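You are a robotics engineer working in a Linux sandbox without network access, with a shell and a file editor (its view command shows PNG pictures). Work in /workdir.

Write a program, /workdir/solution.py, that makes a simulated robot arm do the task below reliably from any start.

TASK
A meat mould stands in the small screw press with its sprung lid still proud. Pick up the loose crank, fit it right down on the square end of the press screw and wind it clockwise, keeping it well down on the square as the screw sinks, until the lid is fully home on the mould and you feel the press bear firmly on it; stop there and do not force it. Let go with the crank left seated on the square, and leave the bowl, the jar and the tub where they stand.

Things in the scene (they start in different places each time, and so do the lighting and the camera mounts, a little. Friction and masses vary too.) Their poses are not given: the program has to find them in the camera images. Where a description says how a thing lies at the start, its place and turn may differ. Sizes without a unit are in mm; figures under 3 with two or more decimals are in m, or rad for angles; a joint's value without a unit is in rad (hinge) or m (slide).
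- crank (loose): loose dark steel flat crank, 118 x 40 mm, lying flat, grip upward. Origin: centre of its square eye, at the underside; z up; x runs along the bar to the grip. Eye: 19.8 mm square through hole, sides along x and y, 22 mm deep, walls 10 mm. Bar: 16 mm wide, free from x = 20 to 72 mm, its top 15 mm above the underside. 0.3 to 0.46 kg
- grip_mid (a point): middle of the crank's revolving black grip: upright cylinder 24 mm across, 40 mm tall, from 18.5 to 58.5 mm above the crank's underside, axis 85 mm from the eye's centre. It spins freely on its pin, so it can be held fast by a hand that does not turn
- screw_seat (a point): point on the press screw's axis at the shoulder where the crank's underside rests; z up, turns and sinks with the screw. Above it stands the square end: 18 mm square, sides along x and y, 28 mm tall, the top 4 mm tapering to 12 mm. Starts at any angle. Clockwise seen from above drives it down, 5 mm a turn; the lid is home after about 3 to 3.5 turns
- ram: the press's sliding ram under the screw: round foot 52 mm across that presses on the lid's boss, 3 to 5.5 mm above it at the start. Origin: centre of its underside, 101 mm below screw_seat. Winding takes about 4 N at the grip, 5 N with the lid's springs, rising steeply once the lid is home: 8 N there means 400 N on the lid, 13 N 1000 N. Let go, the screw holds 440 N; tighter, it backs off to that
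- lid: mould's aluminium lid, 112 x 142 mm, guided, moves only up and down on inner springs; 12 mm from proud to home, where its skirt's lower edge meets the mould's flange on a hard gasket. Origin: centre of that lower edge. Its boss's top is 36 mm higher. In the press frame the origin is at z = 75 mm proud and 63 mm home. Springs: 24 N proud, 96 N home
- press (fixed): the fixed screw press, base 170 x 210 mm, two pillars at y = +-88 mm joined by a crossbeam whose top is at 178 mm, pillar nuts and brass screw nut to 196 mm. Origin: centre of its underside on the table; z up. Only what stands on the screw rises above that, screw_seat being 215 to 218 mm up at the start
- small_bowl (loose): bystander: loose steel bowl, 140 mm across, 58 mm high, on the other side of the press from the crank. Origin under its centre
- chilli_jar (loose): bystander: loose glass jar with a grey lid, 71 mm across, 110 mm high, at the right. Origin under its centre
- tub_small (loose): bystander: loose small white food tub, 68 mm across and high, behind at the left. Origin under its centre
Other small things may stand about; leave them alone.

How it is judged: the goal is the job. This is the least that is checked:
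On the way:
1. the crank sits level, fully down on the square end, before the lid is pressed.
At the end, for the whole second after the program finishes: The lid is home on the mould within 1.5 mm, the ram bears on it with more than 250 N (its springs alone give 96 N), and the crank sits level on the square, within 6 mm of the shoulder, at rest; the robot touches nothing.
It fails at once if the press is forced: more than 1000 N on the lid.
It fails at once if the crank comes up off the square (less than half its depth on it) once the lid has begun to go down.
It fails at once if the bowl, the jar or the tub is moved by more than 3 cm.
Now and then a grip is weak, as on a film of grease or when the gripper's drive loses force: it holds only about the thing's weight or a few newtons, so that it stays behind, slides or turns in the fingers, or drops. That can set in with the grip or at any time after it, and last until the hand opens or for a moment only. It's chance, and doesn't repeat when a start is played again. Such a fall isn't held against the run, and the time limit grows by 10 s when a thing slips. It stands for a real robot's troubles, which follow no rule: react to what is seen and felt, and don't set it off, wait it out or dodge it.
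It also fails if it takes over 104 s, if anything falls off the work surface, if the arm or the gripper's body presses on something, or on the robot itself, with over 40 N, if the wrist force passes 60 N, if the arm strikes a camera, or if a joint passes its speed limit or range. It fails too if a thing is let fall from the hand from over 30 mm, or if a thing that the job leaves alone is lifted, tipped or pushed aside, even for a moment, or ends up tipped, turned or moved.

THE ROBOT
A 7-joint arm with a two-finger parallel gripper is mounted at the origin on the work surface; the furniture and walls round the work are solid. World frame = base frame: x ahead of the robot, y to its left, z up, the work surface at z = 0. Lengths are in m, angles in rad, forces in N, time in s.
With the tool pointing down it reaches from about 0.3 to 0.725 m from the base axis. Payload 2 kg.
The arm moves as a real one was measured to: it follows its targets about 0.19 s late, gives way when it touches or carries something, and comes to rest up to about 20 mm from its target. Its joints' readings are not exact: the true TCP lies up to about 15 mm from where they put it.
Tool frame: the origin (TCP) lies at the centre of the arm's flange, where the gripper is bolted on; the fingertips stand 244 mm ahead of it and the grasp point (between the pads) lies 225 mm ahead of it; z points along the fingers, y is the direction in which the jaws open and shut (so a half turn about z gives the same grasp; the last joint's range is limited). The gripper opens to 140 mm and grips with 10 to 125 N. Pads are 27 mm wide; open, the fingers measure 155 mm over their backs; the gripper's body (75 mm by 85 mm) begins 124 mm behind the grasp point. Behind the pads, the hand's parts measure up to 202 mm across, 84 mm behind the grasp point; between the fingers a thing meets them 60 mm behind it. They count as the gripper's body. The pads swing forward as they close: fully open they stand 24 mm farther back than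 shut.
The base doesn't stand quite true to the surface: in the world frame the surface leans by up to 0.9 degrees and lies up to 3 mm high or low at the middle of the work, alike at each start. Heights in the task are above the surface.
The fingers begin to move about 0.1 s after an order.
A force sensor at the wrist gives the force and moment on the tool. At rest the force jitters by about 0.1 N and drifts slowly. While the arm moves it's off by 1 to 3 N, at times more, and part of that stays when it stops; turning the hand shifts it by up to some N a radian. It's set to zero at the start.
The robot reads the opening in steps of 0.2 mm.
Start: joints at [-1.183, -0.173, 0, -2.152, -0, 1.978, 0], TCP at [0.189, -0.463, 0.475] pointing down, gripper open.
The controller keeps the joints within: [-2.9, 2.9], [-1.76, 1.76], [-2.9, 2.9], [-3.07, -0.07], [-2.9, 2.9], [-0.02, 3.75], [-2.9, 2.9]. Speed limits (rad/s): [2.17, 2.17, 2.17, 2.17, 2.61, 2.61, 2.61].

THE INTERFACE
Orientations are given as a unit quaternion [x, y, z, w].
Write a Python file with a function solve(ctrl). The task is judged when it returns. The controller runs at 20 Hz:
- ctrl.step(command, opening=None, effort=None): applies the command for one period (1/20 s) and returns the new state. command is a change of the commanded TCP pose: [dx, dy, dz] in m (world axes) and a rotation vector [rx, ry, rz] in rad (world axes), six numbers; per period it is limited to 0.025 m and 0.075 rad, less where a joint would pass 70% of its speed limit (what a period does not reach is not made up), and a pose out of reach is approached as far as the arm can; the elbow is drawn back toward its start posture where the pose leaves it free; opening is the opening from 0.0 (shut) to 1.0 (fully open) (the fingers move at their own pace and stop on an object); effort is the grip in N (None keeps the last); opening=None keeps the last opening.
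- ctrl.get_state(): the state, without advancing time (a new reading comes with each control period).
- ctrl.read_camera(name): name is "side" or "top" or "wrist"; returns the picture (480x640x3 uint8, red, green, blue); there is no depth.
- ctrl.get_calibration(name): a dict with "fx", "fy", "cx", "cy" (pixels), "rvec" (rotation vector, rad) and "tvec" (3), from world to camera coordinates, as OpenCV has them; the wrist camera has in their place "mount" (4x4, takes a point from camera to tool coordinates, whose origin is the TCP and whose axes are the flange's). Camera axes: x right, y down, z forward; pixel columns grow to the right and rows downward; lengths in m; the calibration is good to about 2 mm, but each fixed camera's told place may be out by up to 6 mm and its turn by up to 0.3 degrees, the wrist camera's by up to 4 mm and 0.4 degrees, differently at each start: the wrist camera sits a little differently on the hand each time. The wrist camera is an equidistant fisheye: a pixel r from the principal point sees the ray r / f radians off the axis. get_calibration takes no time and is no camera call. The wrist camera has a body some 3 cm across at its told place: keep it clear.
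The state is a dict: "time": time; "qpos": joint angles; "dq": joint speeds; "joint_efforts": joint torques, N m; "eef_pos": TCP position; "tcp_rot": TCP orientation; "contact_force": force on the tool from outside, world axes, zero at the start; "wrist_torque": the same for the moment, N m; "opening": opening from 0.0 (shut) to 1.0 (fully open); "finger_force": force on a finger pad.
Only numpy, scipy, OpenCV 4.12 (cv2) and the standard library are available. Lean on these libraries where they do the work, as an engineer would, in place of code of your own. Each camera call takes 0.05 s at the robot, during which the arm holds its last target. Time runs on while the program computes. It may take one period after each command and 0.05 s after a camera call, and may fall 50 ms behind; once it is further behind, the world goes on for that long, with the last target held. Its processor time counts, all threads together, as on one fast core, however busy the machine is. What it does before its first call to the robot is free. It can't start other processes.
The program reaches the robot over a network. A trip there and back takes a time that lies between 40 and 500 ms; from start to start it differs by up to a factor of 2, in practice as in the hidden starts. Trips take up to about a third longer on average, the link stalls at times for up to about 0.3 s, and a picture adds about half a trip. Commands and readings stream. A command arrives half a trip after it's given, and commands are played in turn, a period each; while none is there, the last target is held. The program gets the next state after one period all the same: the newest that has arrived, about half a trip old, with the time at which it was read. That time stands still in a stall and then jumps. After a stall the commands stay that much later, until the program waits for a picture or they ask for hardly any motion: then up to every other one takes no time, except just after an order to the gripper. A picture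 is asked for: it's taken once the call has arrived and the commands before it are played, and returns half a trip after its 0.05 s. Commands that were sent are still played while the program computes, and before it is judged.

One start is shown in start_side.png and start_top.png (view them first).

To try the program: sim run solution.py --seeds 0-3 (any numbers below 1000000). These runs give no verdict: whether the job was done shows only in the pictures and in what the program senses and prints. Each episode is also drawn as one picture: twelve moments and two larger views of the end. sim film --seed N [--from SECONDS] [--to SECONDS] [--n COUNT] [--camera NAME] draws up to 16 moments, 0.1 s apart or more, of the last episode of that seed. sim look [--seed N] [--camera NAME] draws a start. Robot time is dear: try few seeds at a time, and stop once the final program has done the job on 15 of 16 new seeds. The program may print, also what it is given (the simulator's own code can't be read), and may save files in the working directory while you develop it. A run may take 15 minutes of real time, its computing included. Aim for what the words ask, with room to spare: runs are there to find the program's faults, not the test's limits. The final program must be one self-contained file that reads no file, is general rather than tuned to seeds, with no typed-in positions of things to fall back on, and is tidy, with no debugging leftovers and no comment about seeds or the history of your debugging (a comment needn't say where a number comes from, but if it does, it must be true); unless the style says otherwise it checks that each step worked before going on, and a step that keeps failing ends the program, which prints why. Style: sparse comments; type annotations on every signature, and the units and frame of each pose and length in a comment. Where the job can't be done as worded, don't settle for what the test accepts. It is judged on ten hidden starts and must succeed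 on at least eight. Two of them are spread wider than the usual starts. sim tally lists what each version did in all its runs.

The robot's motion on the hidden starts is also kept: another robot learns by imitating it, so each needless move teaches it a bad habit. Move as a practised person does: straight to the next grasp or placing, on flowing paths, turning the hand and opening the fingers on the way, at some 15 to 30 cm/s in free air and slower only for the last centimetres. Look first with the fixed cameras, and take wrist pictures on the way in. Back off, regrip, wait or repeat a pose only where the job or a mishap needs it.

View /workdir/start_side.png

View /workdir/start_top.png

```bash
cd /workdir; ls -la; sim --help; nproc; python3 -c "import cv2,scipy,numpy;print(cv2.__version__,scipy.__version__,numpy.__version__)"; pip list 2>/dev/null
```

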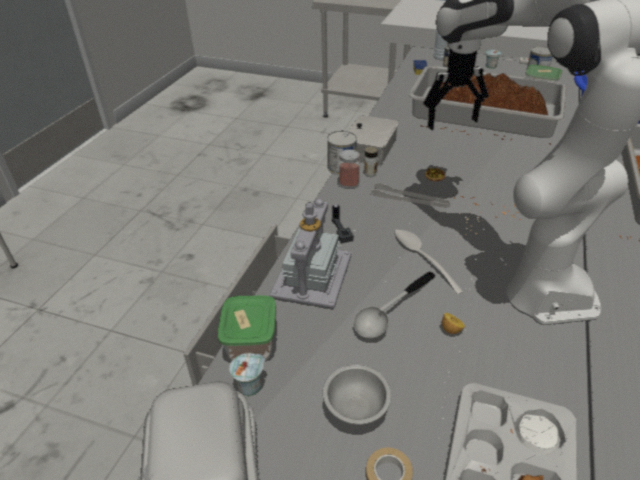

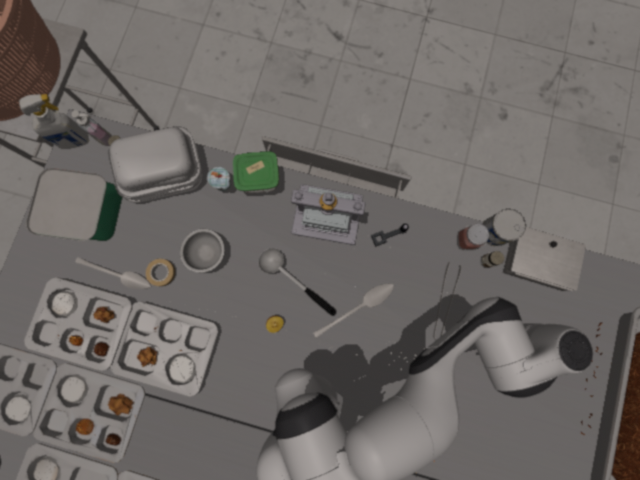

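```text
total 756
drwxr-xr-x  3 agent agent   4096 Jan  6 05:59 .
drwxr-xr-x 23 root  root    4096 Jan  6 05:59 ..
drwxr-xr-x  2 agent agent   4096 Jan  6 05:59 pics
-rw-r--r--  1 agent agent 443403 Jan  1  1970 start_side.png
-rw-r--r--  1 agent agent 311893 Jan  1  1970 start_top.png
usage: sim [-h] {run,look,film,tally} ...

positional arguments:
  {run,look,film,tally}

options:
  -h, --help            show this help message and exit
4
4.12.0 1.16.1 2.3.5
```

```bash
cd /workdir; sim run --help; sim look --help; sim film --help; ls pics; for s in 0 1 2 3; do sim look --seed $s; done; sim look --seed 0 --camera wrist; ls pics
```

```text
usage: sim run [-h] [--seeds SEEDS] [--film] program

positional arguments:
  program

options:
  -h, --help     show this help message and exit
  --seeds SEEDS
  --film
usage: sim look [-h] [--seed SEED] [--camera CAMERA]

options:
  -h, --help       show this help message and exit
  --seed SEED
  --camera CAMERA
usage: sim film [-h] [--seed SEED] [--from START] [--to STOP] [--n N]
                [--camera CAMERA]

options:
  -h, --help       show this help message and exit
  --seed SEED
  --from START
  --to STOP
  --n N
  --camera CAMERA
picture: /workdir/pics/look_1.png
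picture: /workdir/pics/look_2.png
picture: /workdir/pics/look_3.png
picture: /workdir/pics/look_4.png
picture: /workdir/pics/look_5.png
look_1.png
look_2.png
look_3.png
look_4.png
look_5.png
```

View /workdir/pics/look_1.png

View /workdir/pics/look_2.png

View /workdir/pics/look_5.png

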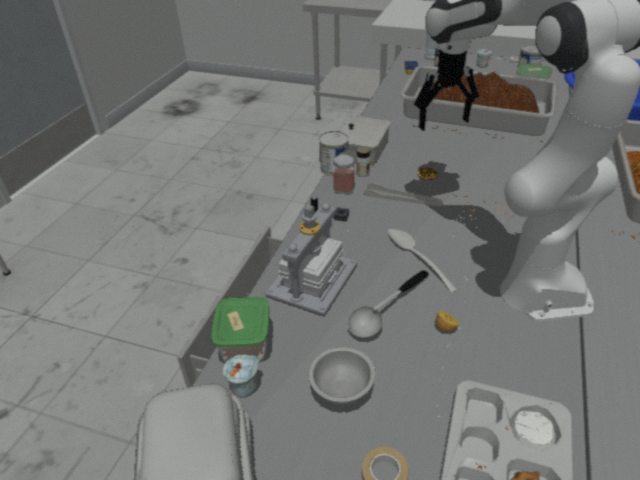

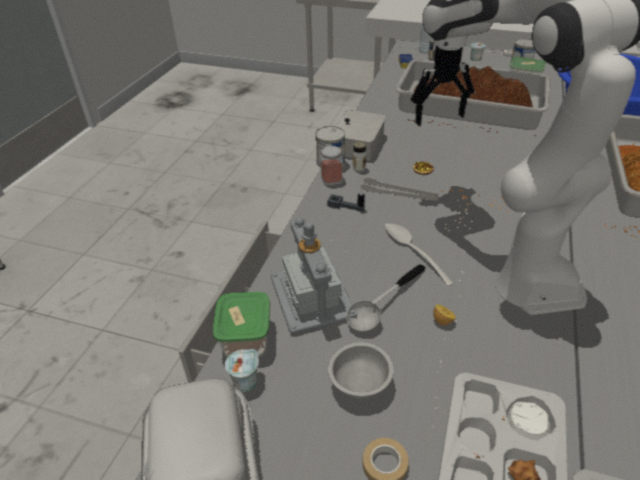

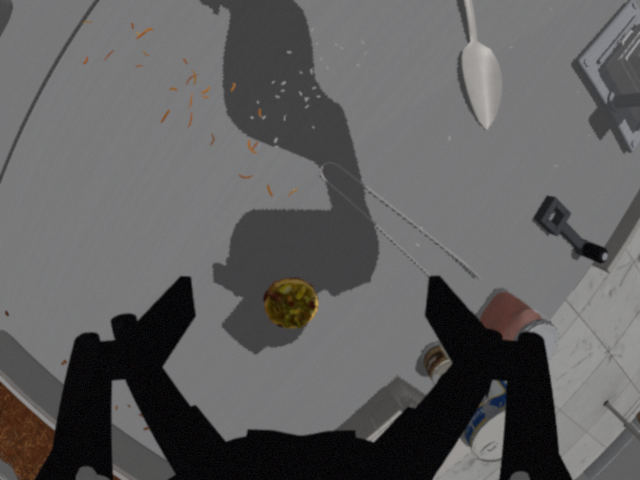

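```bash
cd /workdir; for s in $(seq 0 15); do sim look --seed $s --camera top; done >/dev/null; ls pics
cat > mont.py <<'E'
import cv2,numpy as np
ims=[cv2.resize(cv2.imread(f'pics/look_{i}.png')[130:330,240:520],None,fx=1.6,fy=1.6,interpolation=cv2.INTER_CUBIC) for i in range(6,22)]
cv2.imwrite('m.png',np.vstack([np.hstack(ims[i*4:i*4+4]) for i in range(4)]))
E
python3 mont.py
mkdir -p d
cat > p0.py <<'E'
import numpy as np, cv2, time, pickle
def solve(ctrl):
    s=ctrl.get_state(); print(s)
    for n in ['side','top','wrist']:
        print(n,ctrl.get_calibration(n))
        t=ctrl.get_state()['time']
        im=ctrl.read_camera(n); print(ctrl.get_state()['time']-t)
    for i in range(10):
        s=ctrl.step([0,0,0,0,0,0]); print(s['time'],s['contact_force'],s['eef_pos'])
E
sim run p0.py --seeds 0
```

View /workdir/m.png

```text
look_1.png
look_10.png
look_11.png
look_12.png
look_13.png
look_14.png
look_15.png
look_16.png
look_17.png
look_18.png
look_19.png
look_2.png
look_20.png
look_21.png
look_3.png
look_4.png
look_5.png
look_6.png
look_7.png
look_8.png
look_9.png
seed 0: ran (2.51 s)
  peaks (forces smoothed over 0.04 s; joint_speed as a share of its limit): {'wrist_N': 0.05, 'joint_speed': 0.0}
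  printed:
    {'time': 0.0, 'qpos': array([-1.18300754e+00, -1.70641622e-01,  1.47531537e-05, -2.15261906e+00,
           -1.48586491e-07,  1.97839115e+00,  1.43631310e-05]), 'dq': array([-3.65946212e-03, -1.28262950e-03, -2.90471152e-03, -6.73621923e-05,
            1.88710398e-03,  5.78928692e-03,  5.82636088e-04]), 'joint_efforts': array([  0.02754318, -26.45536045,  -0.12954469,  24.15028821,
             0.64716884,   2.61254647,  -0.0278061 ]), 'eef_pos': array([ 0.18916296, -0.46307835,  0.47328097]), 'tcp_rot': array([ 0.83010183, -0.55760895, -0.00148924, -0.00099876]), 'contact_force': array([0., 0., 0.]), 'wrist_torque': array([-0.00152784, -0.00098826, -0.00229811]), 'finger_force': 0.0, 'opening': 0.9999428571428571}
    side {'fx': 532.5508617254744, 'fy': 532.5508617254744, 'cx': 333.8383773310263, 'cy': 233.44456728873828, 'rvec': array([ 0.06359936, -2.80097018,  1.34903568]), 'tvec': array([0.49658086, 0.14935896, 1.36746162])}
    0.1667
    top {'fx': 445.88155906098797, 'fy': 445.88155906098797, 'cx': 327.2000556676381, 'cy': 232.7680437071211, 'rvec': array([ 2.11504048, -2.12320641,  0.22395491]), 'tvec': array([-0.00768207,  0.53643018,  1.35443011])}
    0.2083
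    wrist {'fx': 371.64829954431775, 'fy': 371.64829954431775, 'cx': 319.0081498011706, 'cy': 239.3675936377966, 'mount': array([[ 6.20983734e-04,  9.67714597e-01,  2.52047760e-01,
            -8.59581565e-02],
           [-9.99999802e-01,  6.26706245e-04,  5.75717455e-05,
            -5.98212242e-03],
           [-1.02246887e-04, -2.52047746e-01,  9.67714794e-01,
             2.01441935e-02],
           [ 0.00000000e+00,  0.00000000e+00,  0.00000000e+00,
             1.00000000e+00]])}
    0.20830000000000004
    0.6333 [-0.03230215 -0.04671634 -0.09222275] [ 0.18916112 -0.46308091  0.4732753 ]
    0.6833 [-0.04406382 -0.14924138  0.10008562] [ 0.18917089 -0.46307701  0.47327377]
    0.7333 [-0.08438905  0.03262366 -0.06761173] [ 0.18917216 -0.4630778   0.47328356]
    0.7917 [ 0.070613    0.03874778 -0.01213003] [ 0.18916303 -0.463082    0.4732732 ]
    0.825 [-0.06819885 -0.06221677 -0.08641021] [ 0.18916268 -0.46307925  0.47327262]
    0.8917 [ 0.09206805 -0.05763177  0.15354851] [ 0.18916067 -0.46308328  0.47327744]
    0.9417 [-0.08724186 -0.28273068  0.06315616] [ 0.18915739 -0.46308494  0.47328166]
    0.9833 [ 0.01359451 -0.0176262   0.04467057] [ 0.1891629  -0.46308033  0.47328511]
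    1.0333 [ 0.04821974 -0.00992161  0.07056954] [ 0.18916208 -0.46308131  0.47328129]
    1.0917 [0.06430358 0.0902019  0.0674854 ] [ 0.18915934 -0.4630824   0.47327401]
seed 0 drawn, picture: /workdir/pics/film_1_0.png
1 run
```

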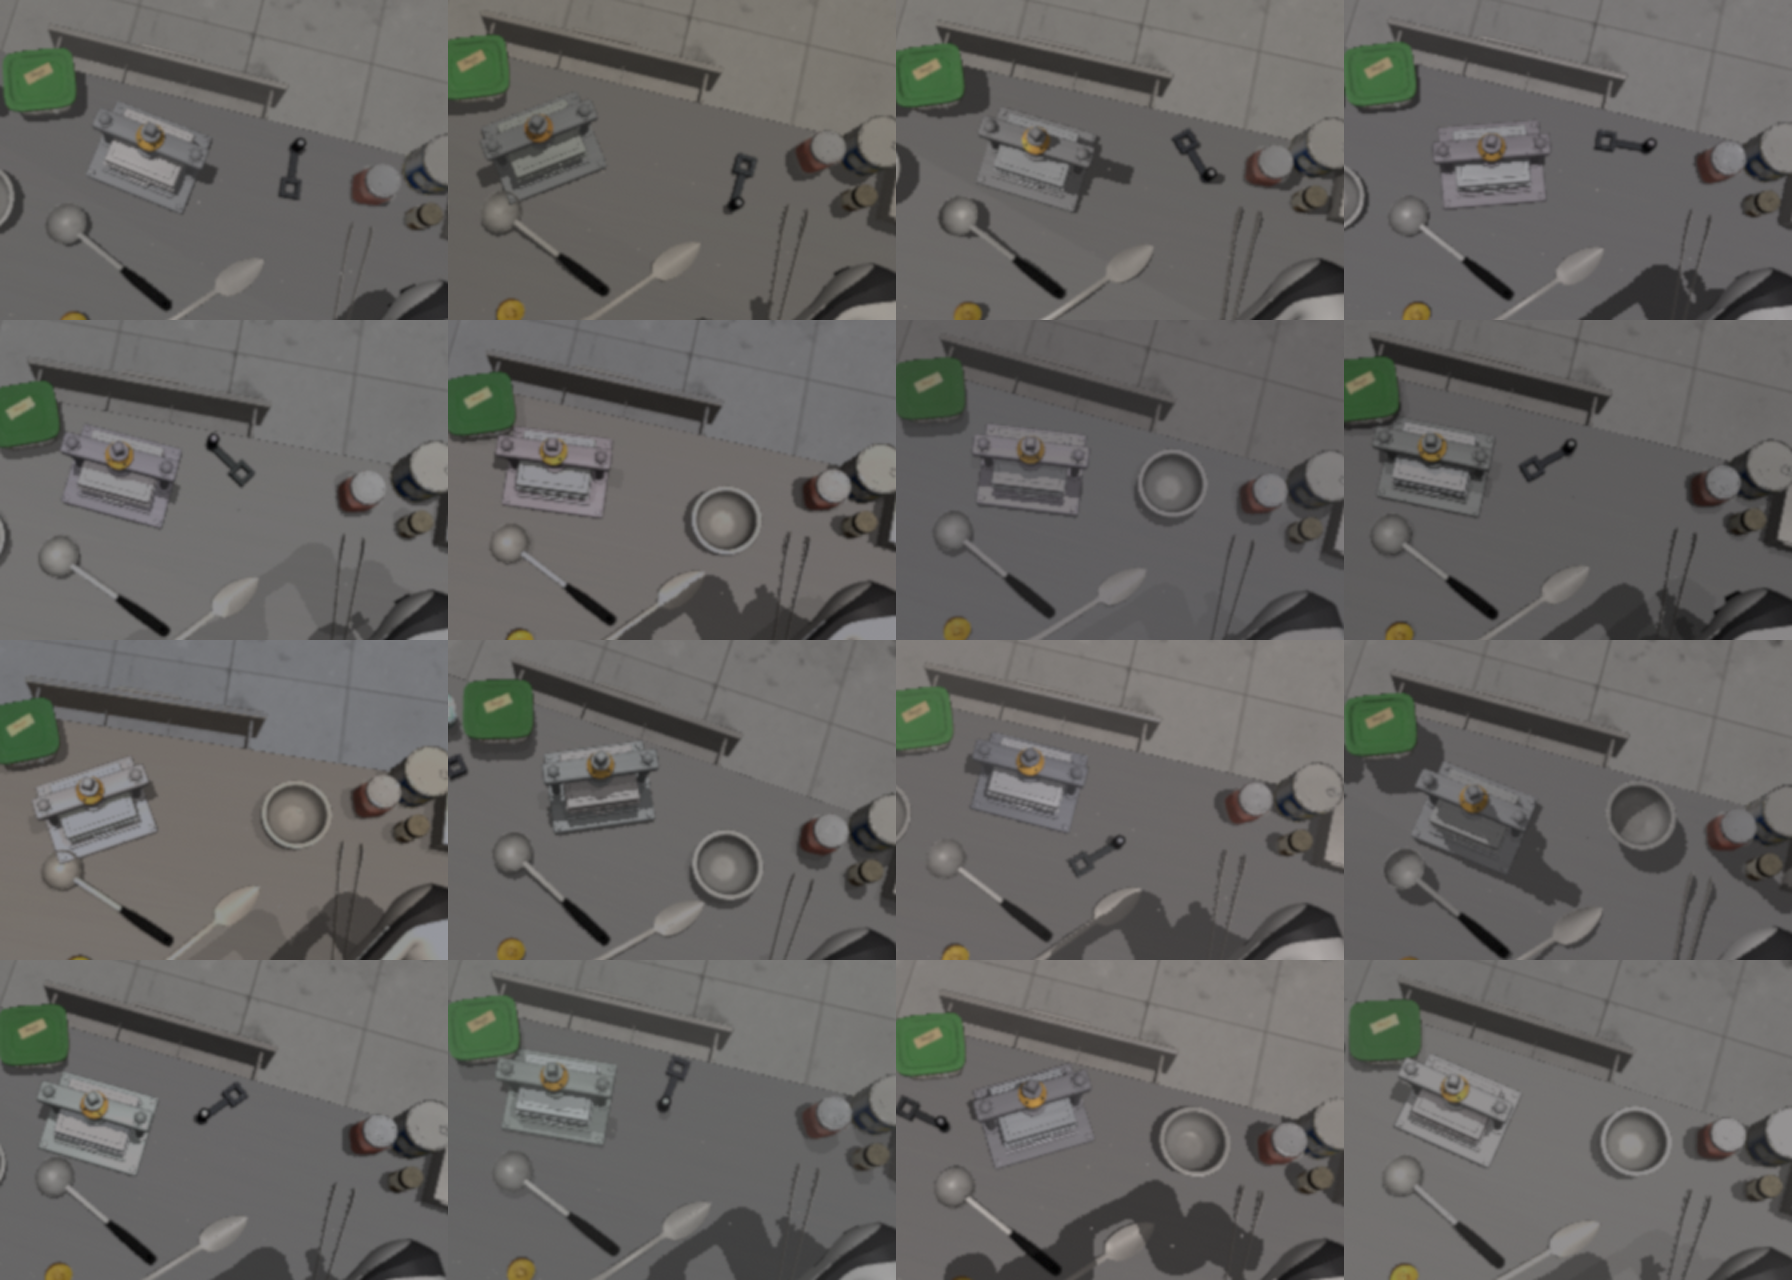

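```bash
cd /workdir; cat > mont.py <<'E'
import cv2,numpy as np
ims=[cv2.resize(cv2.imread(f'pics/look_{6+i}.png')[110:330,110:390],None,fx=2,fy=2,interpolation=cv2.INTER_CUBIC) for i in [5,6,8,9,11,14]]
cv2.imwrite('m.png',np.vstack([np.hstack(ims[i*3:i*3+3]) for i in range(2)]))
E
python3 mont.py
```

View /workdir/m.png

View /workdir/pics/film_1_0.png

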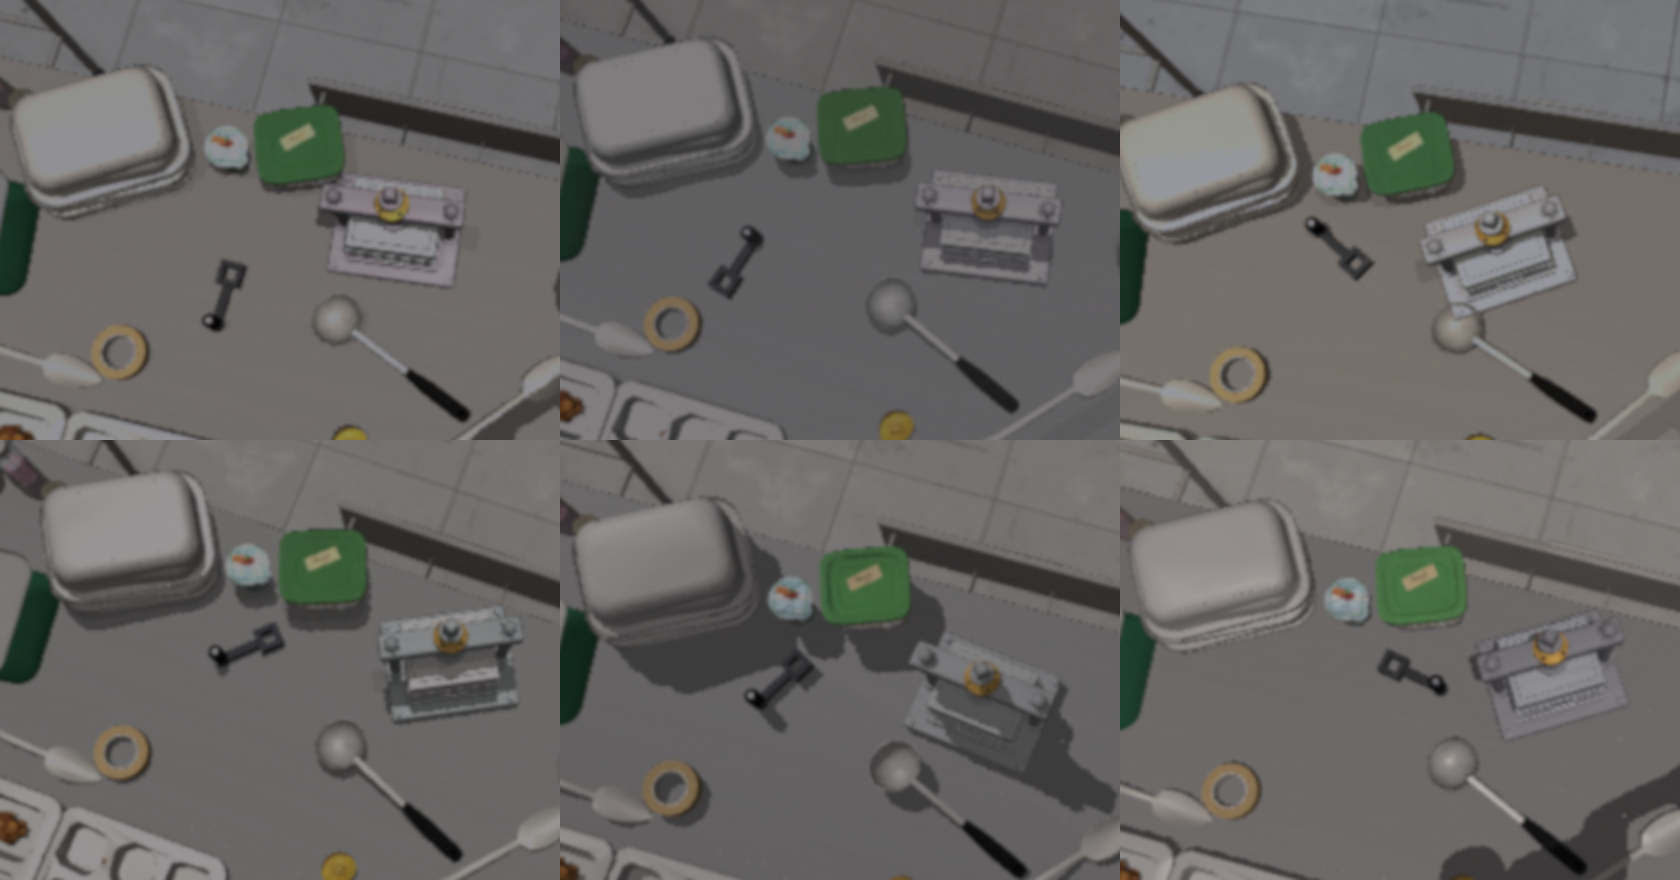

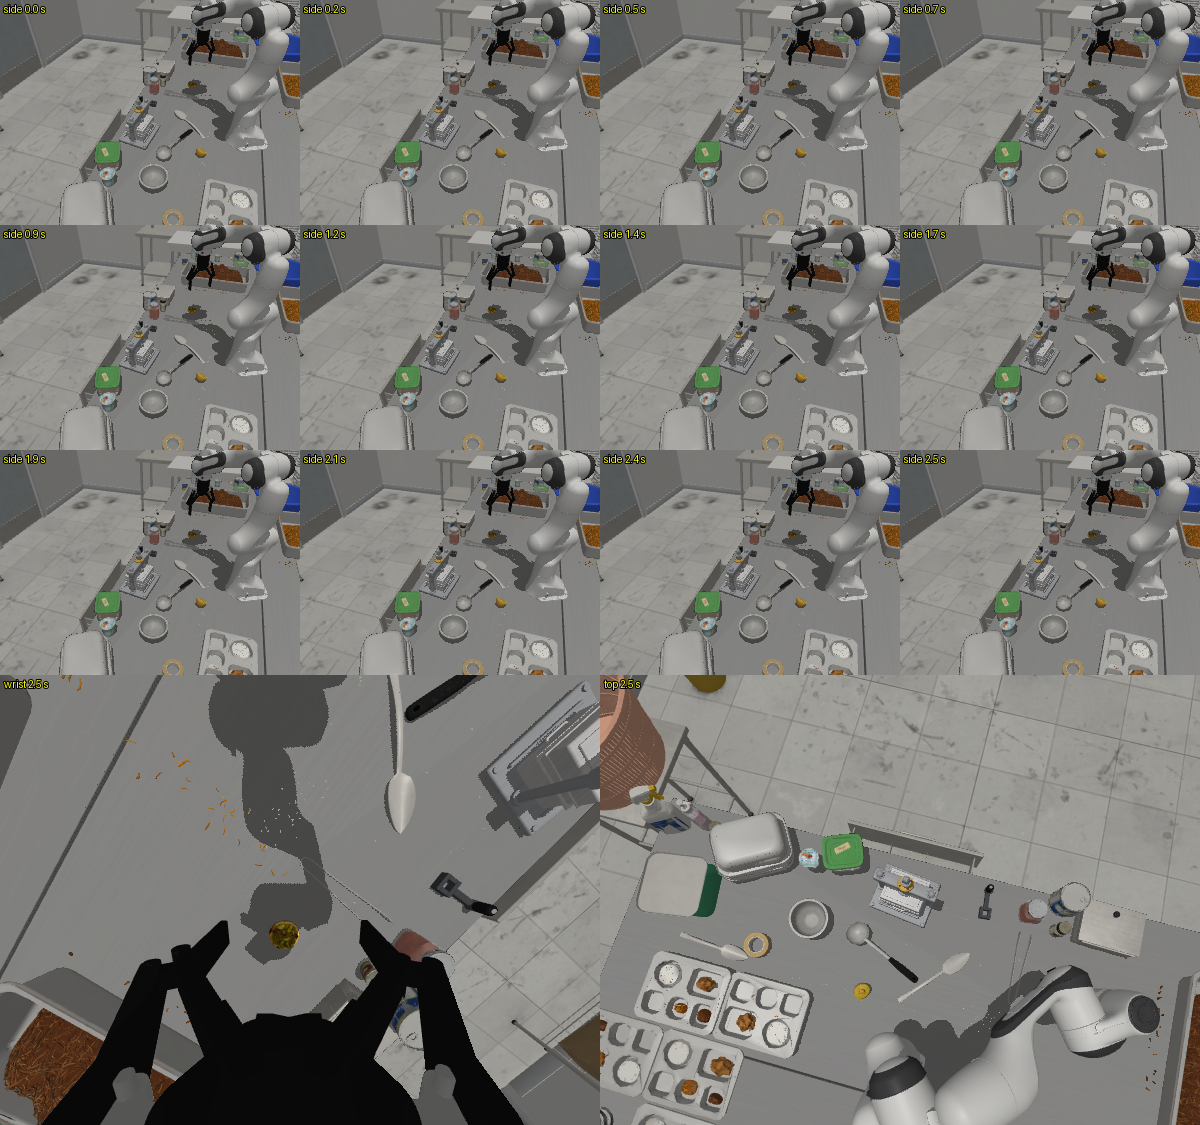

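```bash
cd /workdir; for s in $(seq 16 47); do sim look --seed $s --camera top; done >/dev/null
cat > v0.py <<'E'
import numpy as np, cv2, time
from scipy.spatial.transform import Rotation as Rot
TOP={'fx': 445.88155906098797, 'fy': 445.88155906098797, 'cx': 327.2000556676381, 'cy': 232.7680437071211, 'rvec': np.array([ 2.11504048, -2.12320641,  0.22395491]), 'tvec': np.array([-0.00768207,  0.53643018,  1.35443011])}
SIDE={'fx': 532.5508617254744, 'fy': 532.5508617254744, 'cx': 333.8383773310263, 'cy': 233.44456728873828, 'rvec': np.array([ 0.06359936, -2.80097018,  1.34903568]), 'tvec': np.array([0.49658086, 0.14935896, 1.36746162])}
for c in TOP,SIDE:
    R=Rot.from_rotvec(c['rvec']).as_matrix(); print(-R.T@c['tvec'],R[2])
c=TOP;R=Rot.from_rotvec(c['rvec']).as_matrix()
X,Y=np.meshgrid(np.arange(0.8,0.15,-0.002),np.arange(0.6,-0.6,-0.002),indexing='ij')
P=np.stack([X,Y,0*X+.015],-1)@R.T+c['tvec']
u=(P[...,0]/P[...,2]*c['fx']+c['cx']).astype('f4');v=(P[...,1]/P[...,2]*c['fy']+c['cy']).astype('f4')
ims=[cv2.imread(f'pics/look_{6+i}.png') for i in range(48)]
o=[cv2.remap(i,u,v,cv2.INTER_LINEAR) for i in ims]
cv2.imwrite('m.png',np.vstack([np.hstack(o[16+i*3:16+i*3+3]) for i in range(4)]))
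im=ims[0]; print(cv2.cvtColor(im,cv2.COLOR_BGR2HSV)[208:226:2,324:346:2].transpose(2,0,1))
E
python3 v0.py
```

View /workdir/m.png

```text
[0.25403362 0.00314773 1.43448746] [ 0.2004305  -0.0091546  -0.97966515]
[0.43562928 0.99975203 0.97446136] [ 0.04658872 -0.7807066  -0.62315864]
[[[130   0  17  12 150 135   0  18  15   0  10]
  [150  17  18 120 120 120 120  15  18  11   0]
  [ 15  19  17 120 135 120 120 150  19  17   0]
  [ 17  19  18 120 120 120 120 120  18  17 135]
  [ 18  19  18  15 120 120 120  17  18  17 120]
  [ 15  19  19  19  17  17  16  18  19  16 135]
  [  0  18  19  19  19  19  20  19  19  12 135]
  [  0  10  19  19  19  20  19  18  15 120 130]
  [  8 150 150  15  17  18  17   0 120 120 120]]

 [[  6   4  48  11   2   4   5  36  21   5   5]
  [  2  57  58   2   5   4   5  27  62  14   5]
  [ 17 113  41   3   6   5   6   4  52  38   5]
  [ 36 136  60   5   3   7   4   3  75  74   5]
  [ 34 135 109  13   4   5   3  19 128  91   5]
  [ 19 116 142 117  46  24  43 118 143  52   4]
  [  7 110 147 146 146 144 132 147 116  11   4]
  [  5  19 109 141 146 148 132 100  13   4   6]
  [  7   2   3  44  95 105  63   5   5   4   6]]

 [[118 115 121 118 110 115 113 128 145 148 146]
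  [118 126 127 112 112 117 100  94 132 147 150]
  [122 136 124  88  90 102  80  68  79 127 148]
  [127 141 124 107  84  74  67 100  82  93 111]
  [126 136 131 119 120 105 101  93  78  98 110]
  [108 119 138 135 105  96  89  78  96 107 116]
  [ 72 102 149 159 148 103  77 113 117 114 119]
  [103  81 105 141 148 140 108 112 114 123 123]
  [156 123  99  81  89  92  77  94 112 122 125]]]
```

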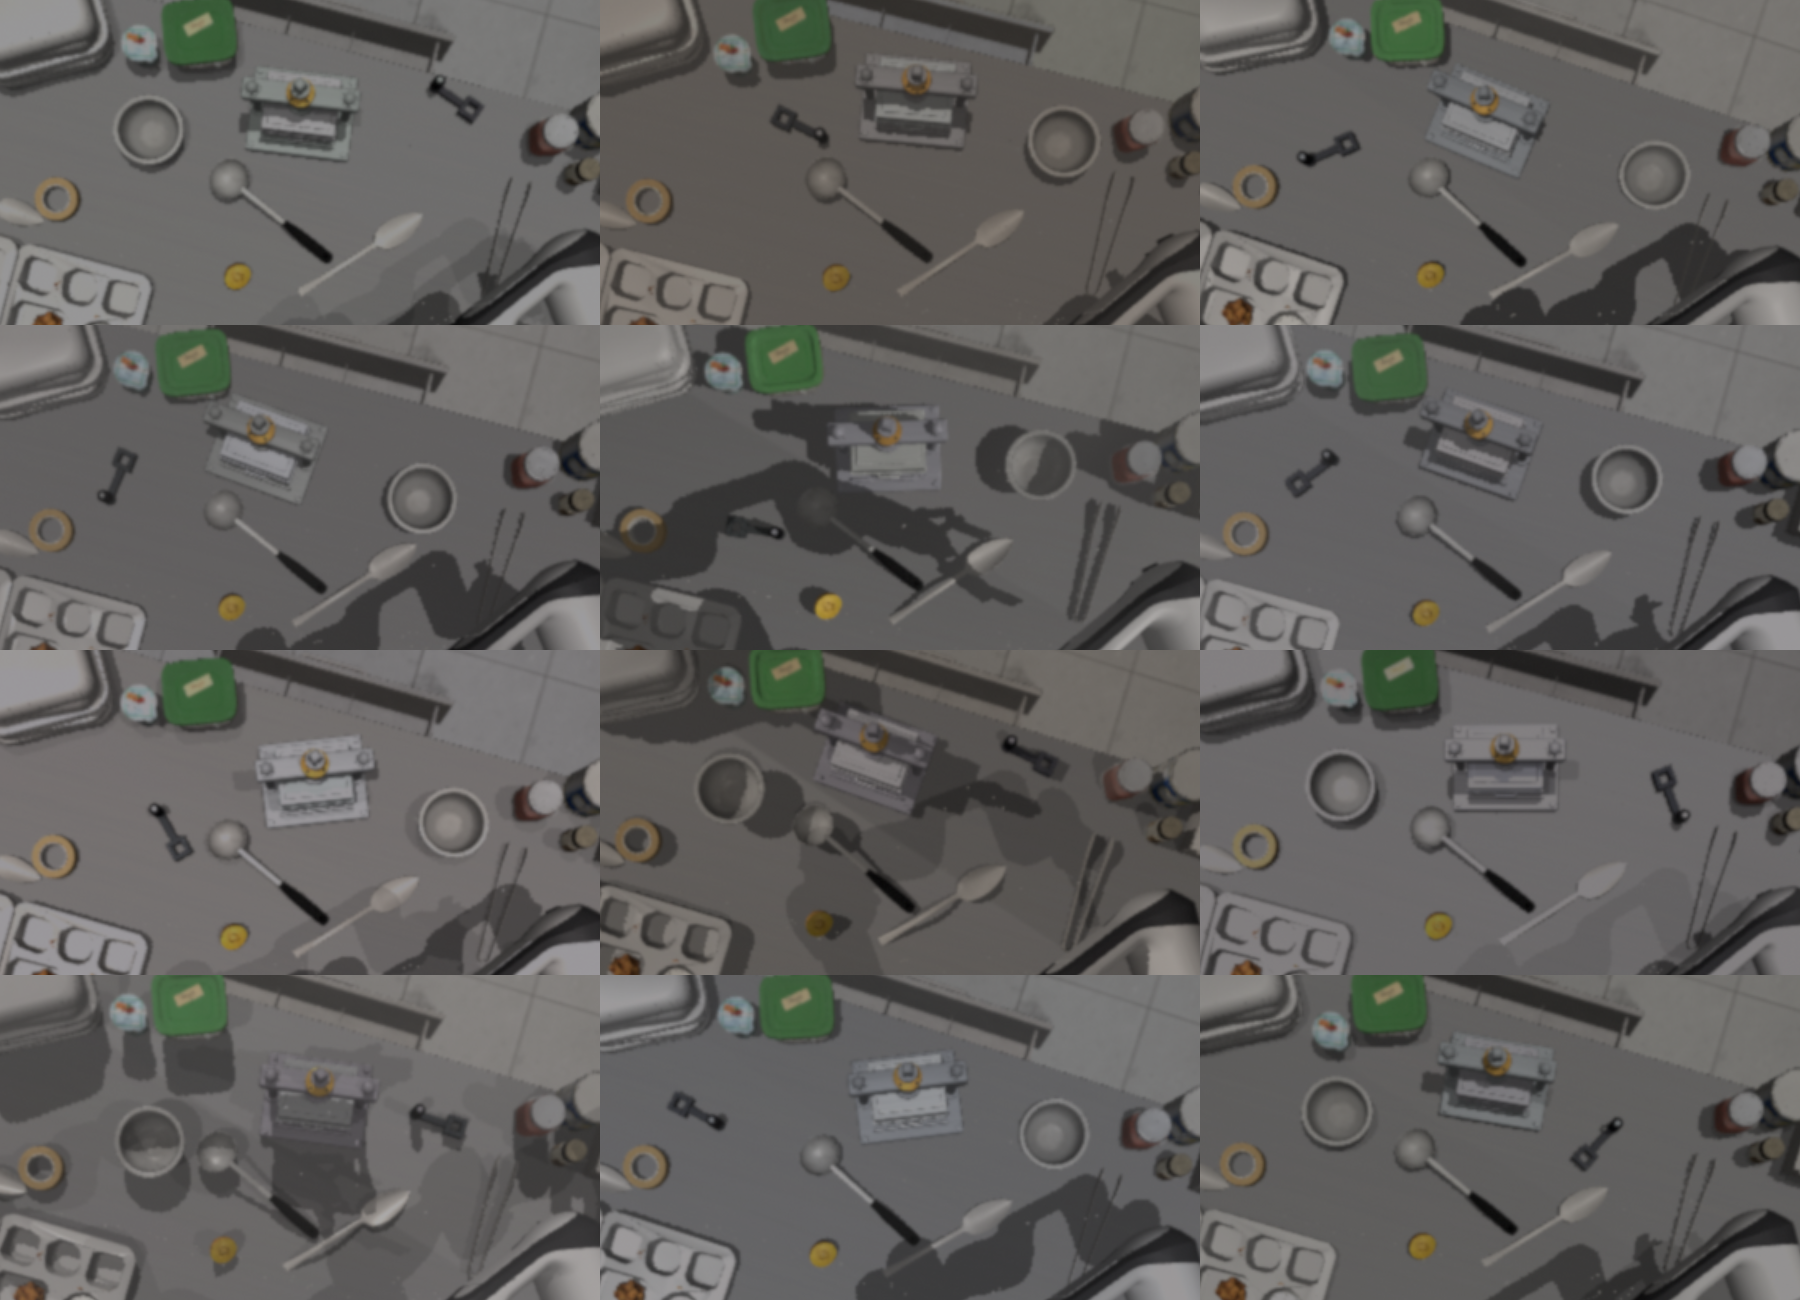

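```bash
cd /workdir; cat > vis1.py <<'E'
import numpy as np, cv2
from scipy.spatial.transform import Rotation as Rot
Array=np.ndarray
def rot_z(a):
    c,s=np.cos(a),np.sin(a); return np.array([[c,-s,0],[s,c,0],[0,0,1.]])
class View:
    def __init__(self,image,cal,rot,pos,fisheye):
        self.image=image; self.rot=rot; self.pos=pos; self.fisheye=fisheye
        self.f=np.array([cal['fx'],cal['fy']]); self.c=np.array([cal['cx'],cal['cy']])
        self.log=np.log(cv2.cvtColor(image,cv2.COLOR_RGB2GRAY).astype(np.float32)+8)
    def project(self,p):
        q=(p-self.pos)@self.rot
        if self.fisheye:
            r=np.hypot(q[...,0],q[...,1])+1e-12
            k=np.arctan2(r,q[...,2])/r
        else: k=1/q[...,2]
        return q[...,:2]*k[...,None]*self.f+self.c
    def plan(self,layer,xs,ys,z):
        gx,gy=np.meshgrid(xs,ys)
        uv=self.project(np.stack([gx,gy,np.full_like(gx,z)],-1)).astype(np.float32)
        return cv2.remap(layer,uv,None,cv2.INTER_LINEAR,borderMode=cv2.BORDER_REPLICATE)
def fixed(im,c):
    R=Rot.from_rotvec(c['rvec']).as_matrix(); return View(im,c,R.T,-R.T@c['tvec'],False)
def outline():
    pts=[]
    def side(a,b,n,k):
        for t in (np.arange(k)+.5)/k: pts.append([a[0]+(b[0]-a[0])*t,a[1]+(b[1]-a[1])*t,*n])
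    side((-20,-20),(-20,20),(-1,0),4)
    side((-9,-6),(-9,6),(1,0),2); side((9,-6),(9,6),(-1,0),2)
    for s in (1,-1):
        side((-20,20*s),(20,20*s),(0,s),4); side((20,11*s),(20,20*s),(1,0),1)
        side((24,8*s),(68,8*s),(0,s),5); side((-6,9*s),(6,9*s),(0,-s),2)
    p=np.array(pts,float); p[:,:2]/=1000; return p
def find_crank(view,centre,half,cell=0.003,z=0.):
    xs=centre[0]+np.arange(-half[0]-.11,half[0]+.11,cell); ys=centre[1]+np.arange(-half[1]-.11,half[1]+.11,cell)
    m=int(.105/cell)
    body=cv2.GaussianBlur(view.plan(view.log,xs,ys,z+.016),(0,0),.6)
    gx,gy=cv2.Sobel(body,cv2.CV_32F,1,0)/8,cv2.Sobel(body,cv2.CV_32F,0,1)/8
    n=np.hypot(gx,gy)+.04; gx/=n; gy/=n
    grip=view.plan(view.log,xs,ys,z+.04)
    k=int(.012/cell)*2+1
    grip=cv2.GaussianBlur(cv2.erode(grip,np.ones((3,3))),(0,0),.006/cell)
    grip=np.clip((np.median(body)-grip)/1.3,0,1)
    H,W=body.shape
    def sh(a,p):
        i,j=np.rint(p/cell).astype(int); return a[m+j:H-m+j,m+i:W-m+i]
    o=outline(); best=[]
    for a in np.radians(np.arange(0,360,7.5)):
        R=rot_z(a)[:2,:2]
        g=[gx*R[0,0]+gy*R[1,0],gx*R[0,1]+gy*R[1,1]]
        s=np.zeros((H-2*m,W-2*m),np.float32)
        for p in o:
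            v=sh(g[int(p[3]!=0)],R@p[:2])
            if p[2]+p[3]>0: s+=v
            else: s-=v
        s=s/len(o)+.4*sh(grip,R@[.085,0])
        _,v,_,(i,j)=cv2.minMaxLoc(s)
        best.append((v,xs[m+i],ys[m+j],a))
    return sorted(best,reverse=True)
def find_nut(view):
    cell=.002; xs=np.arange(.3,.75,cell); ys=np.arange(-.3,.3,cell)
    im=view.plan(view.image,xs,ys,.193).astype(np.float32)
    im/=np.median(im.reshape(-1,3),0)
    b=np.clip((np.minimum(im[...,0],1.3*im[...,1])-im[...,2])/(im[...,0]+.1),0,.45)*(im[...,0]>im[...,1])
    r=np.hypot(*np.mgrid[-20:21,-20:21])*cell
    ring=(r>.014)&(r<.022); out=(r>.027)&(r<.038); inn=r<.009
    s=cv2.filter2D(b.astype('f4'),-1,ring/ring.sum()-out/out.sum()-.7*inn/inn.sum())
    _,v,_,(i,j)=cv2.minMaxLoc(s); s2=s.copy(); cv2.circle(s2,(i,j),15,0,-1)
    return v,xs[i],ys[j],s2.max()
E
cat > t1.py <<'E'
from vis1 import *
import time
TOP={'fx': 445.88155906098797, 'fy': 445.88155906098797, 'cx': 327.2000556676381, 'cy': 232.7680437071211, 'rvec': np.array([ 2.11504048, -2.12320641,  0.22395491]), 'tvec': np.array([-0.00768207,  0.53643018,  1.35443011])}
o=[]
for i in range(48):
    im=cv2.imread(f'pics/look_{6+i}.png'); v=fixed(im[...,::-1].copy(),TOP)
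    t=time.time(); b=find_crank(v,(.5,0),(.25,.5)); t=time.time()-t
    sec=next((c for c in b if np.hypot(c[1]-b[0][1],c[2]-b[0][2])>.03),(0,))
    n=find_nut(v)
    print(i,np.round(b[0],3),round(sec[0],2),np.round(n,3),round(t,2))
    _,x,y,a=b[0]
    for p in [[x,y,.02],np.array([x,y,.05])+rot_z(a)@[.085,0,0],[n[1],n[2],.193]]:
        cv2.circle(im,tuple(np.rint(v.project(np.array(p))).astype(int)),2,(0,0,255),-1)
    o.append(im[150:300,180:480])
cv2.imwrite('m.png',np.vstack([np.hstack(o[i*6:i*6+6]) for i in range(8)]))
E
python3 t1.py
```

View /workdir/m.png

```text
0 [ 1.184  0.494 -0.313  6.152] 0.84 [ 0.238  0.56  -0.026  0.124] 0.33
1 [ 1.142  0.539 -0.325  2.88 ] 0.86 [0.244 0.576 0.08  0.072] 0.3
2 [ 1.184  0.59  -0.316  3.665] 0.88 [ 0.258  0.554 -0.008  0.078] 0.22
3 [ 1.166  0.593 -0.256  4.581] 0.85 [ 0.25   0.54  -0.022  0.104] 0.24
4 [ 1.196  0.566 -0.217  0.785] 0.86 [0.248 0.562 0.03  0.059] 0.25
5 [1.212 0.5   0.317 2.88 ] 0.87 [0.249 0.57  0.054 0.064] 0.2
6 [1.072 0.485 0.422 5.76 ] 0.73 [0.231 0.572 0.002 0.08 ] 0.17
7 [ 1.199  0.575 -0.106  5.236] 0.85 [0.232 0.576 0.084 0.078] 0.25
8 [1.177 0.515 0.311 0.785] 0.85 [0.249 0.534 0.08  0.065] 0.26
9 [1.166 0.623 0.26  1.963] 0.85 [ 0.248  0.582 -0.03   0.088] 0.22
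10 [ 0.992  0.422 -0.097  5.236] 0.74 [0.247 0.588 0.002 0.072] 0.21
11 [1.078 0.578 0.311 2.356] 0.87 [0.249 0.52  0.01  0.103] 0.24
12 [ 1.166  0.605 -0.202  2.225] 0.85 [0.25  0.544 0.074 0.075] 0.24
13 [ 0.965  0.662 -0.196  2.749] 0.75 [0.234 0.596 0.054 0.073] 0.27
14 [1.184 0.581 0.251 4.189] 0.82 [ 0.239  0.566 -0.002  0.076] 0.25
15 [1.063 0.551 0.428 4.974] 0.73 [0.219 0.574 0.044 0.136] 0.23
16 [ 1.166  0.578 -0.337  0.916] 0.86 [0.257 0.57  0.    0.126] 0.22
17 [1.052 0.563 0.23  4.189] 0.72 [ 0.239  0.592 -0.028  0.073] 0.21
18 [1.2   0.512 0.305 1.963] 0.86 [0.248 0.558 0.028 0.082] 0.21
19 [1.04  0.53  0.35  2.749] 0.88 [0.25  0.55  0.07  0.073] 0.22
20 [ 0.883  0.275 -0.022  0.785] 0.82 [0.24  0.546 0.024 0.071] 0.21
21 [0.983 0.482 0.401 5.367] 0.78 [0.241 0.56  0.038 0.075] 0.21
22 [1.181 0.404 0.239 0.524] 0.85 [ 0.249  0.532 -0.024  0.125] 0.23
23 [ 1.078  0.572 -0.286  1.178] 0.89 [0.251 0.58  0.046 0.068] 0.21
24 [ 1.177  0.542 -0.325  3.403] 0.84 [ 0.232  0.56  -0.006  0.123] 0.22
25 [ 0.9    0.497 -0.307  1.309] 0.82 [ 0.249  0.546 -0.034  0.073] 0.27
26 [1.125 0.542 0.434 4.189] 0.78 [ 0.249  0.554 -0.012  0.101] 0.24
27 [ 1.161  0.434 -0.166  5.498] 0.89 [0.261 0.582 0.006 0.075] 0.17
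28 [ 1.121  0.545 -0.358  2.487] 0.87 [0.231 0.574 0.086 0.073] 0.18
29 [ 1.177  0.425 -0.277  4.581] 0.86 [0.248 0.514 0.014 0.074] 0.2
30 [1.032 0.623 0.278 1.702] 0.87 [0.243 0.554 0.    0.123] 0.2
31 [ 1.13   0.485 -0.262  2.094] 0.89 [ 0.25   0.588 -0.022  0.079] 0.18
32 [1.205 0.566 0.443 3.272] 0.89 [0.237 0.534 0.034 0.061] 0.2
33 [ 1.112  0.425 -0.286  5.629] 0.89 [0.244 0.534 0.01  0.088] 0.23
34 [0.99  0.467 0.338 3.403] 0.68 [0.229 0.54  0.062 0.073] 0.22
35 [0.955 0.518 0.365 4.451] 0.69 [0.222 0.546 0.014 0.075] 0.21
36 [ 1.056  0.482 -0.391  2.094] 0.73 [ 0.238  0.528 -0.01   0.147] 0.2
37 [ 1.216  0.482 -0.313  2.88 ] 0.87 [0.248 0.56  0.026 0.081] 0.25
38 [1.128 0.563 0.179 1.963] 0.74 [ 0.241  0.544 -0.024  0.086] 0.2
39 [1.165 0.641 0.29  4.189] 0.88 [0.252 0.57  0.01  0.106] 0.19
40 [1.092 0.455 0.305 6.021] 0.76 [0.232 0.57  0.014 0.086] 0.24
41 [1.174 0.566 0.413 4.451] 0.82 [0.205 0.564 0.048 0.075] 0.24
42 [ 0.996  0.548 -0.304  3.272] 0.73 [0.235 0.562 0.01  0.106] 0.26
43 [ 1.198  0.461 -0.352  6.152] 0.87 [ 0.247  0.574 -0.04   0.073] 0.25
44 [ 1.136  0.497 -0.205  3.534] 0.89 [ 0.253  0.536 -0.024  0.117] 0.31
45 [1.112 0.359 0.395 6.152] 0.87 [0.257 0.55  0.024 0.074] 0.24
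46 [ 1.147  0.422 -0.28   5.498] 0.81 [ 0.236  0.598 -0.046  0.114] 0.3
47 [ 1.197  0.575 -0.181  5.105] 0.86 [0.244 0.58  0.038 0.1  ] 0.22
```

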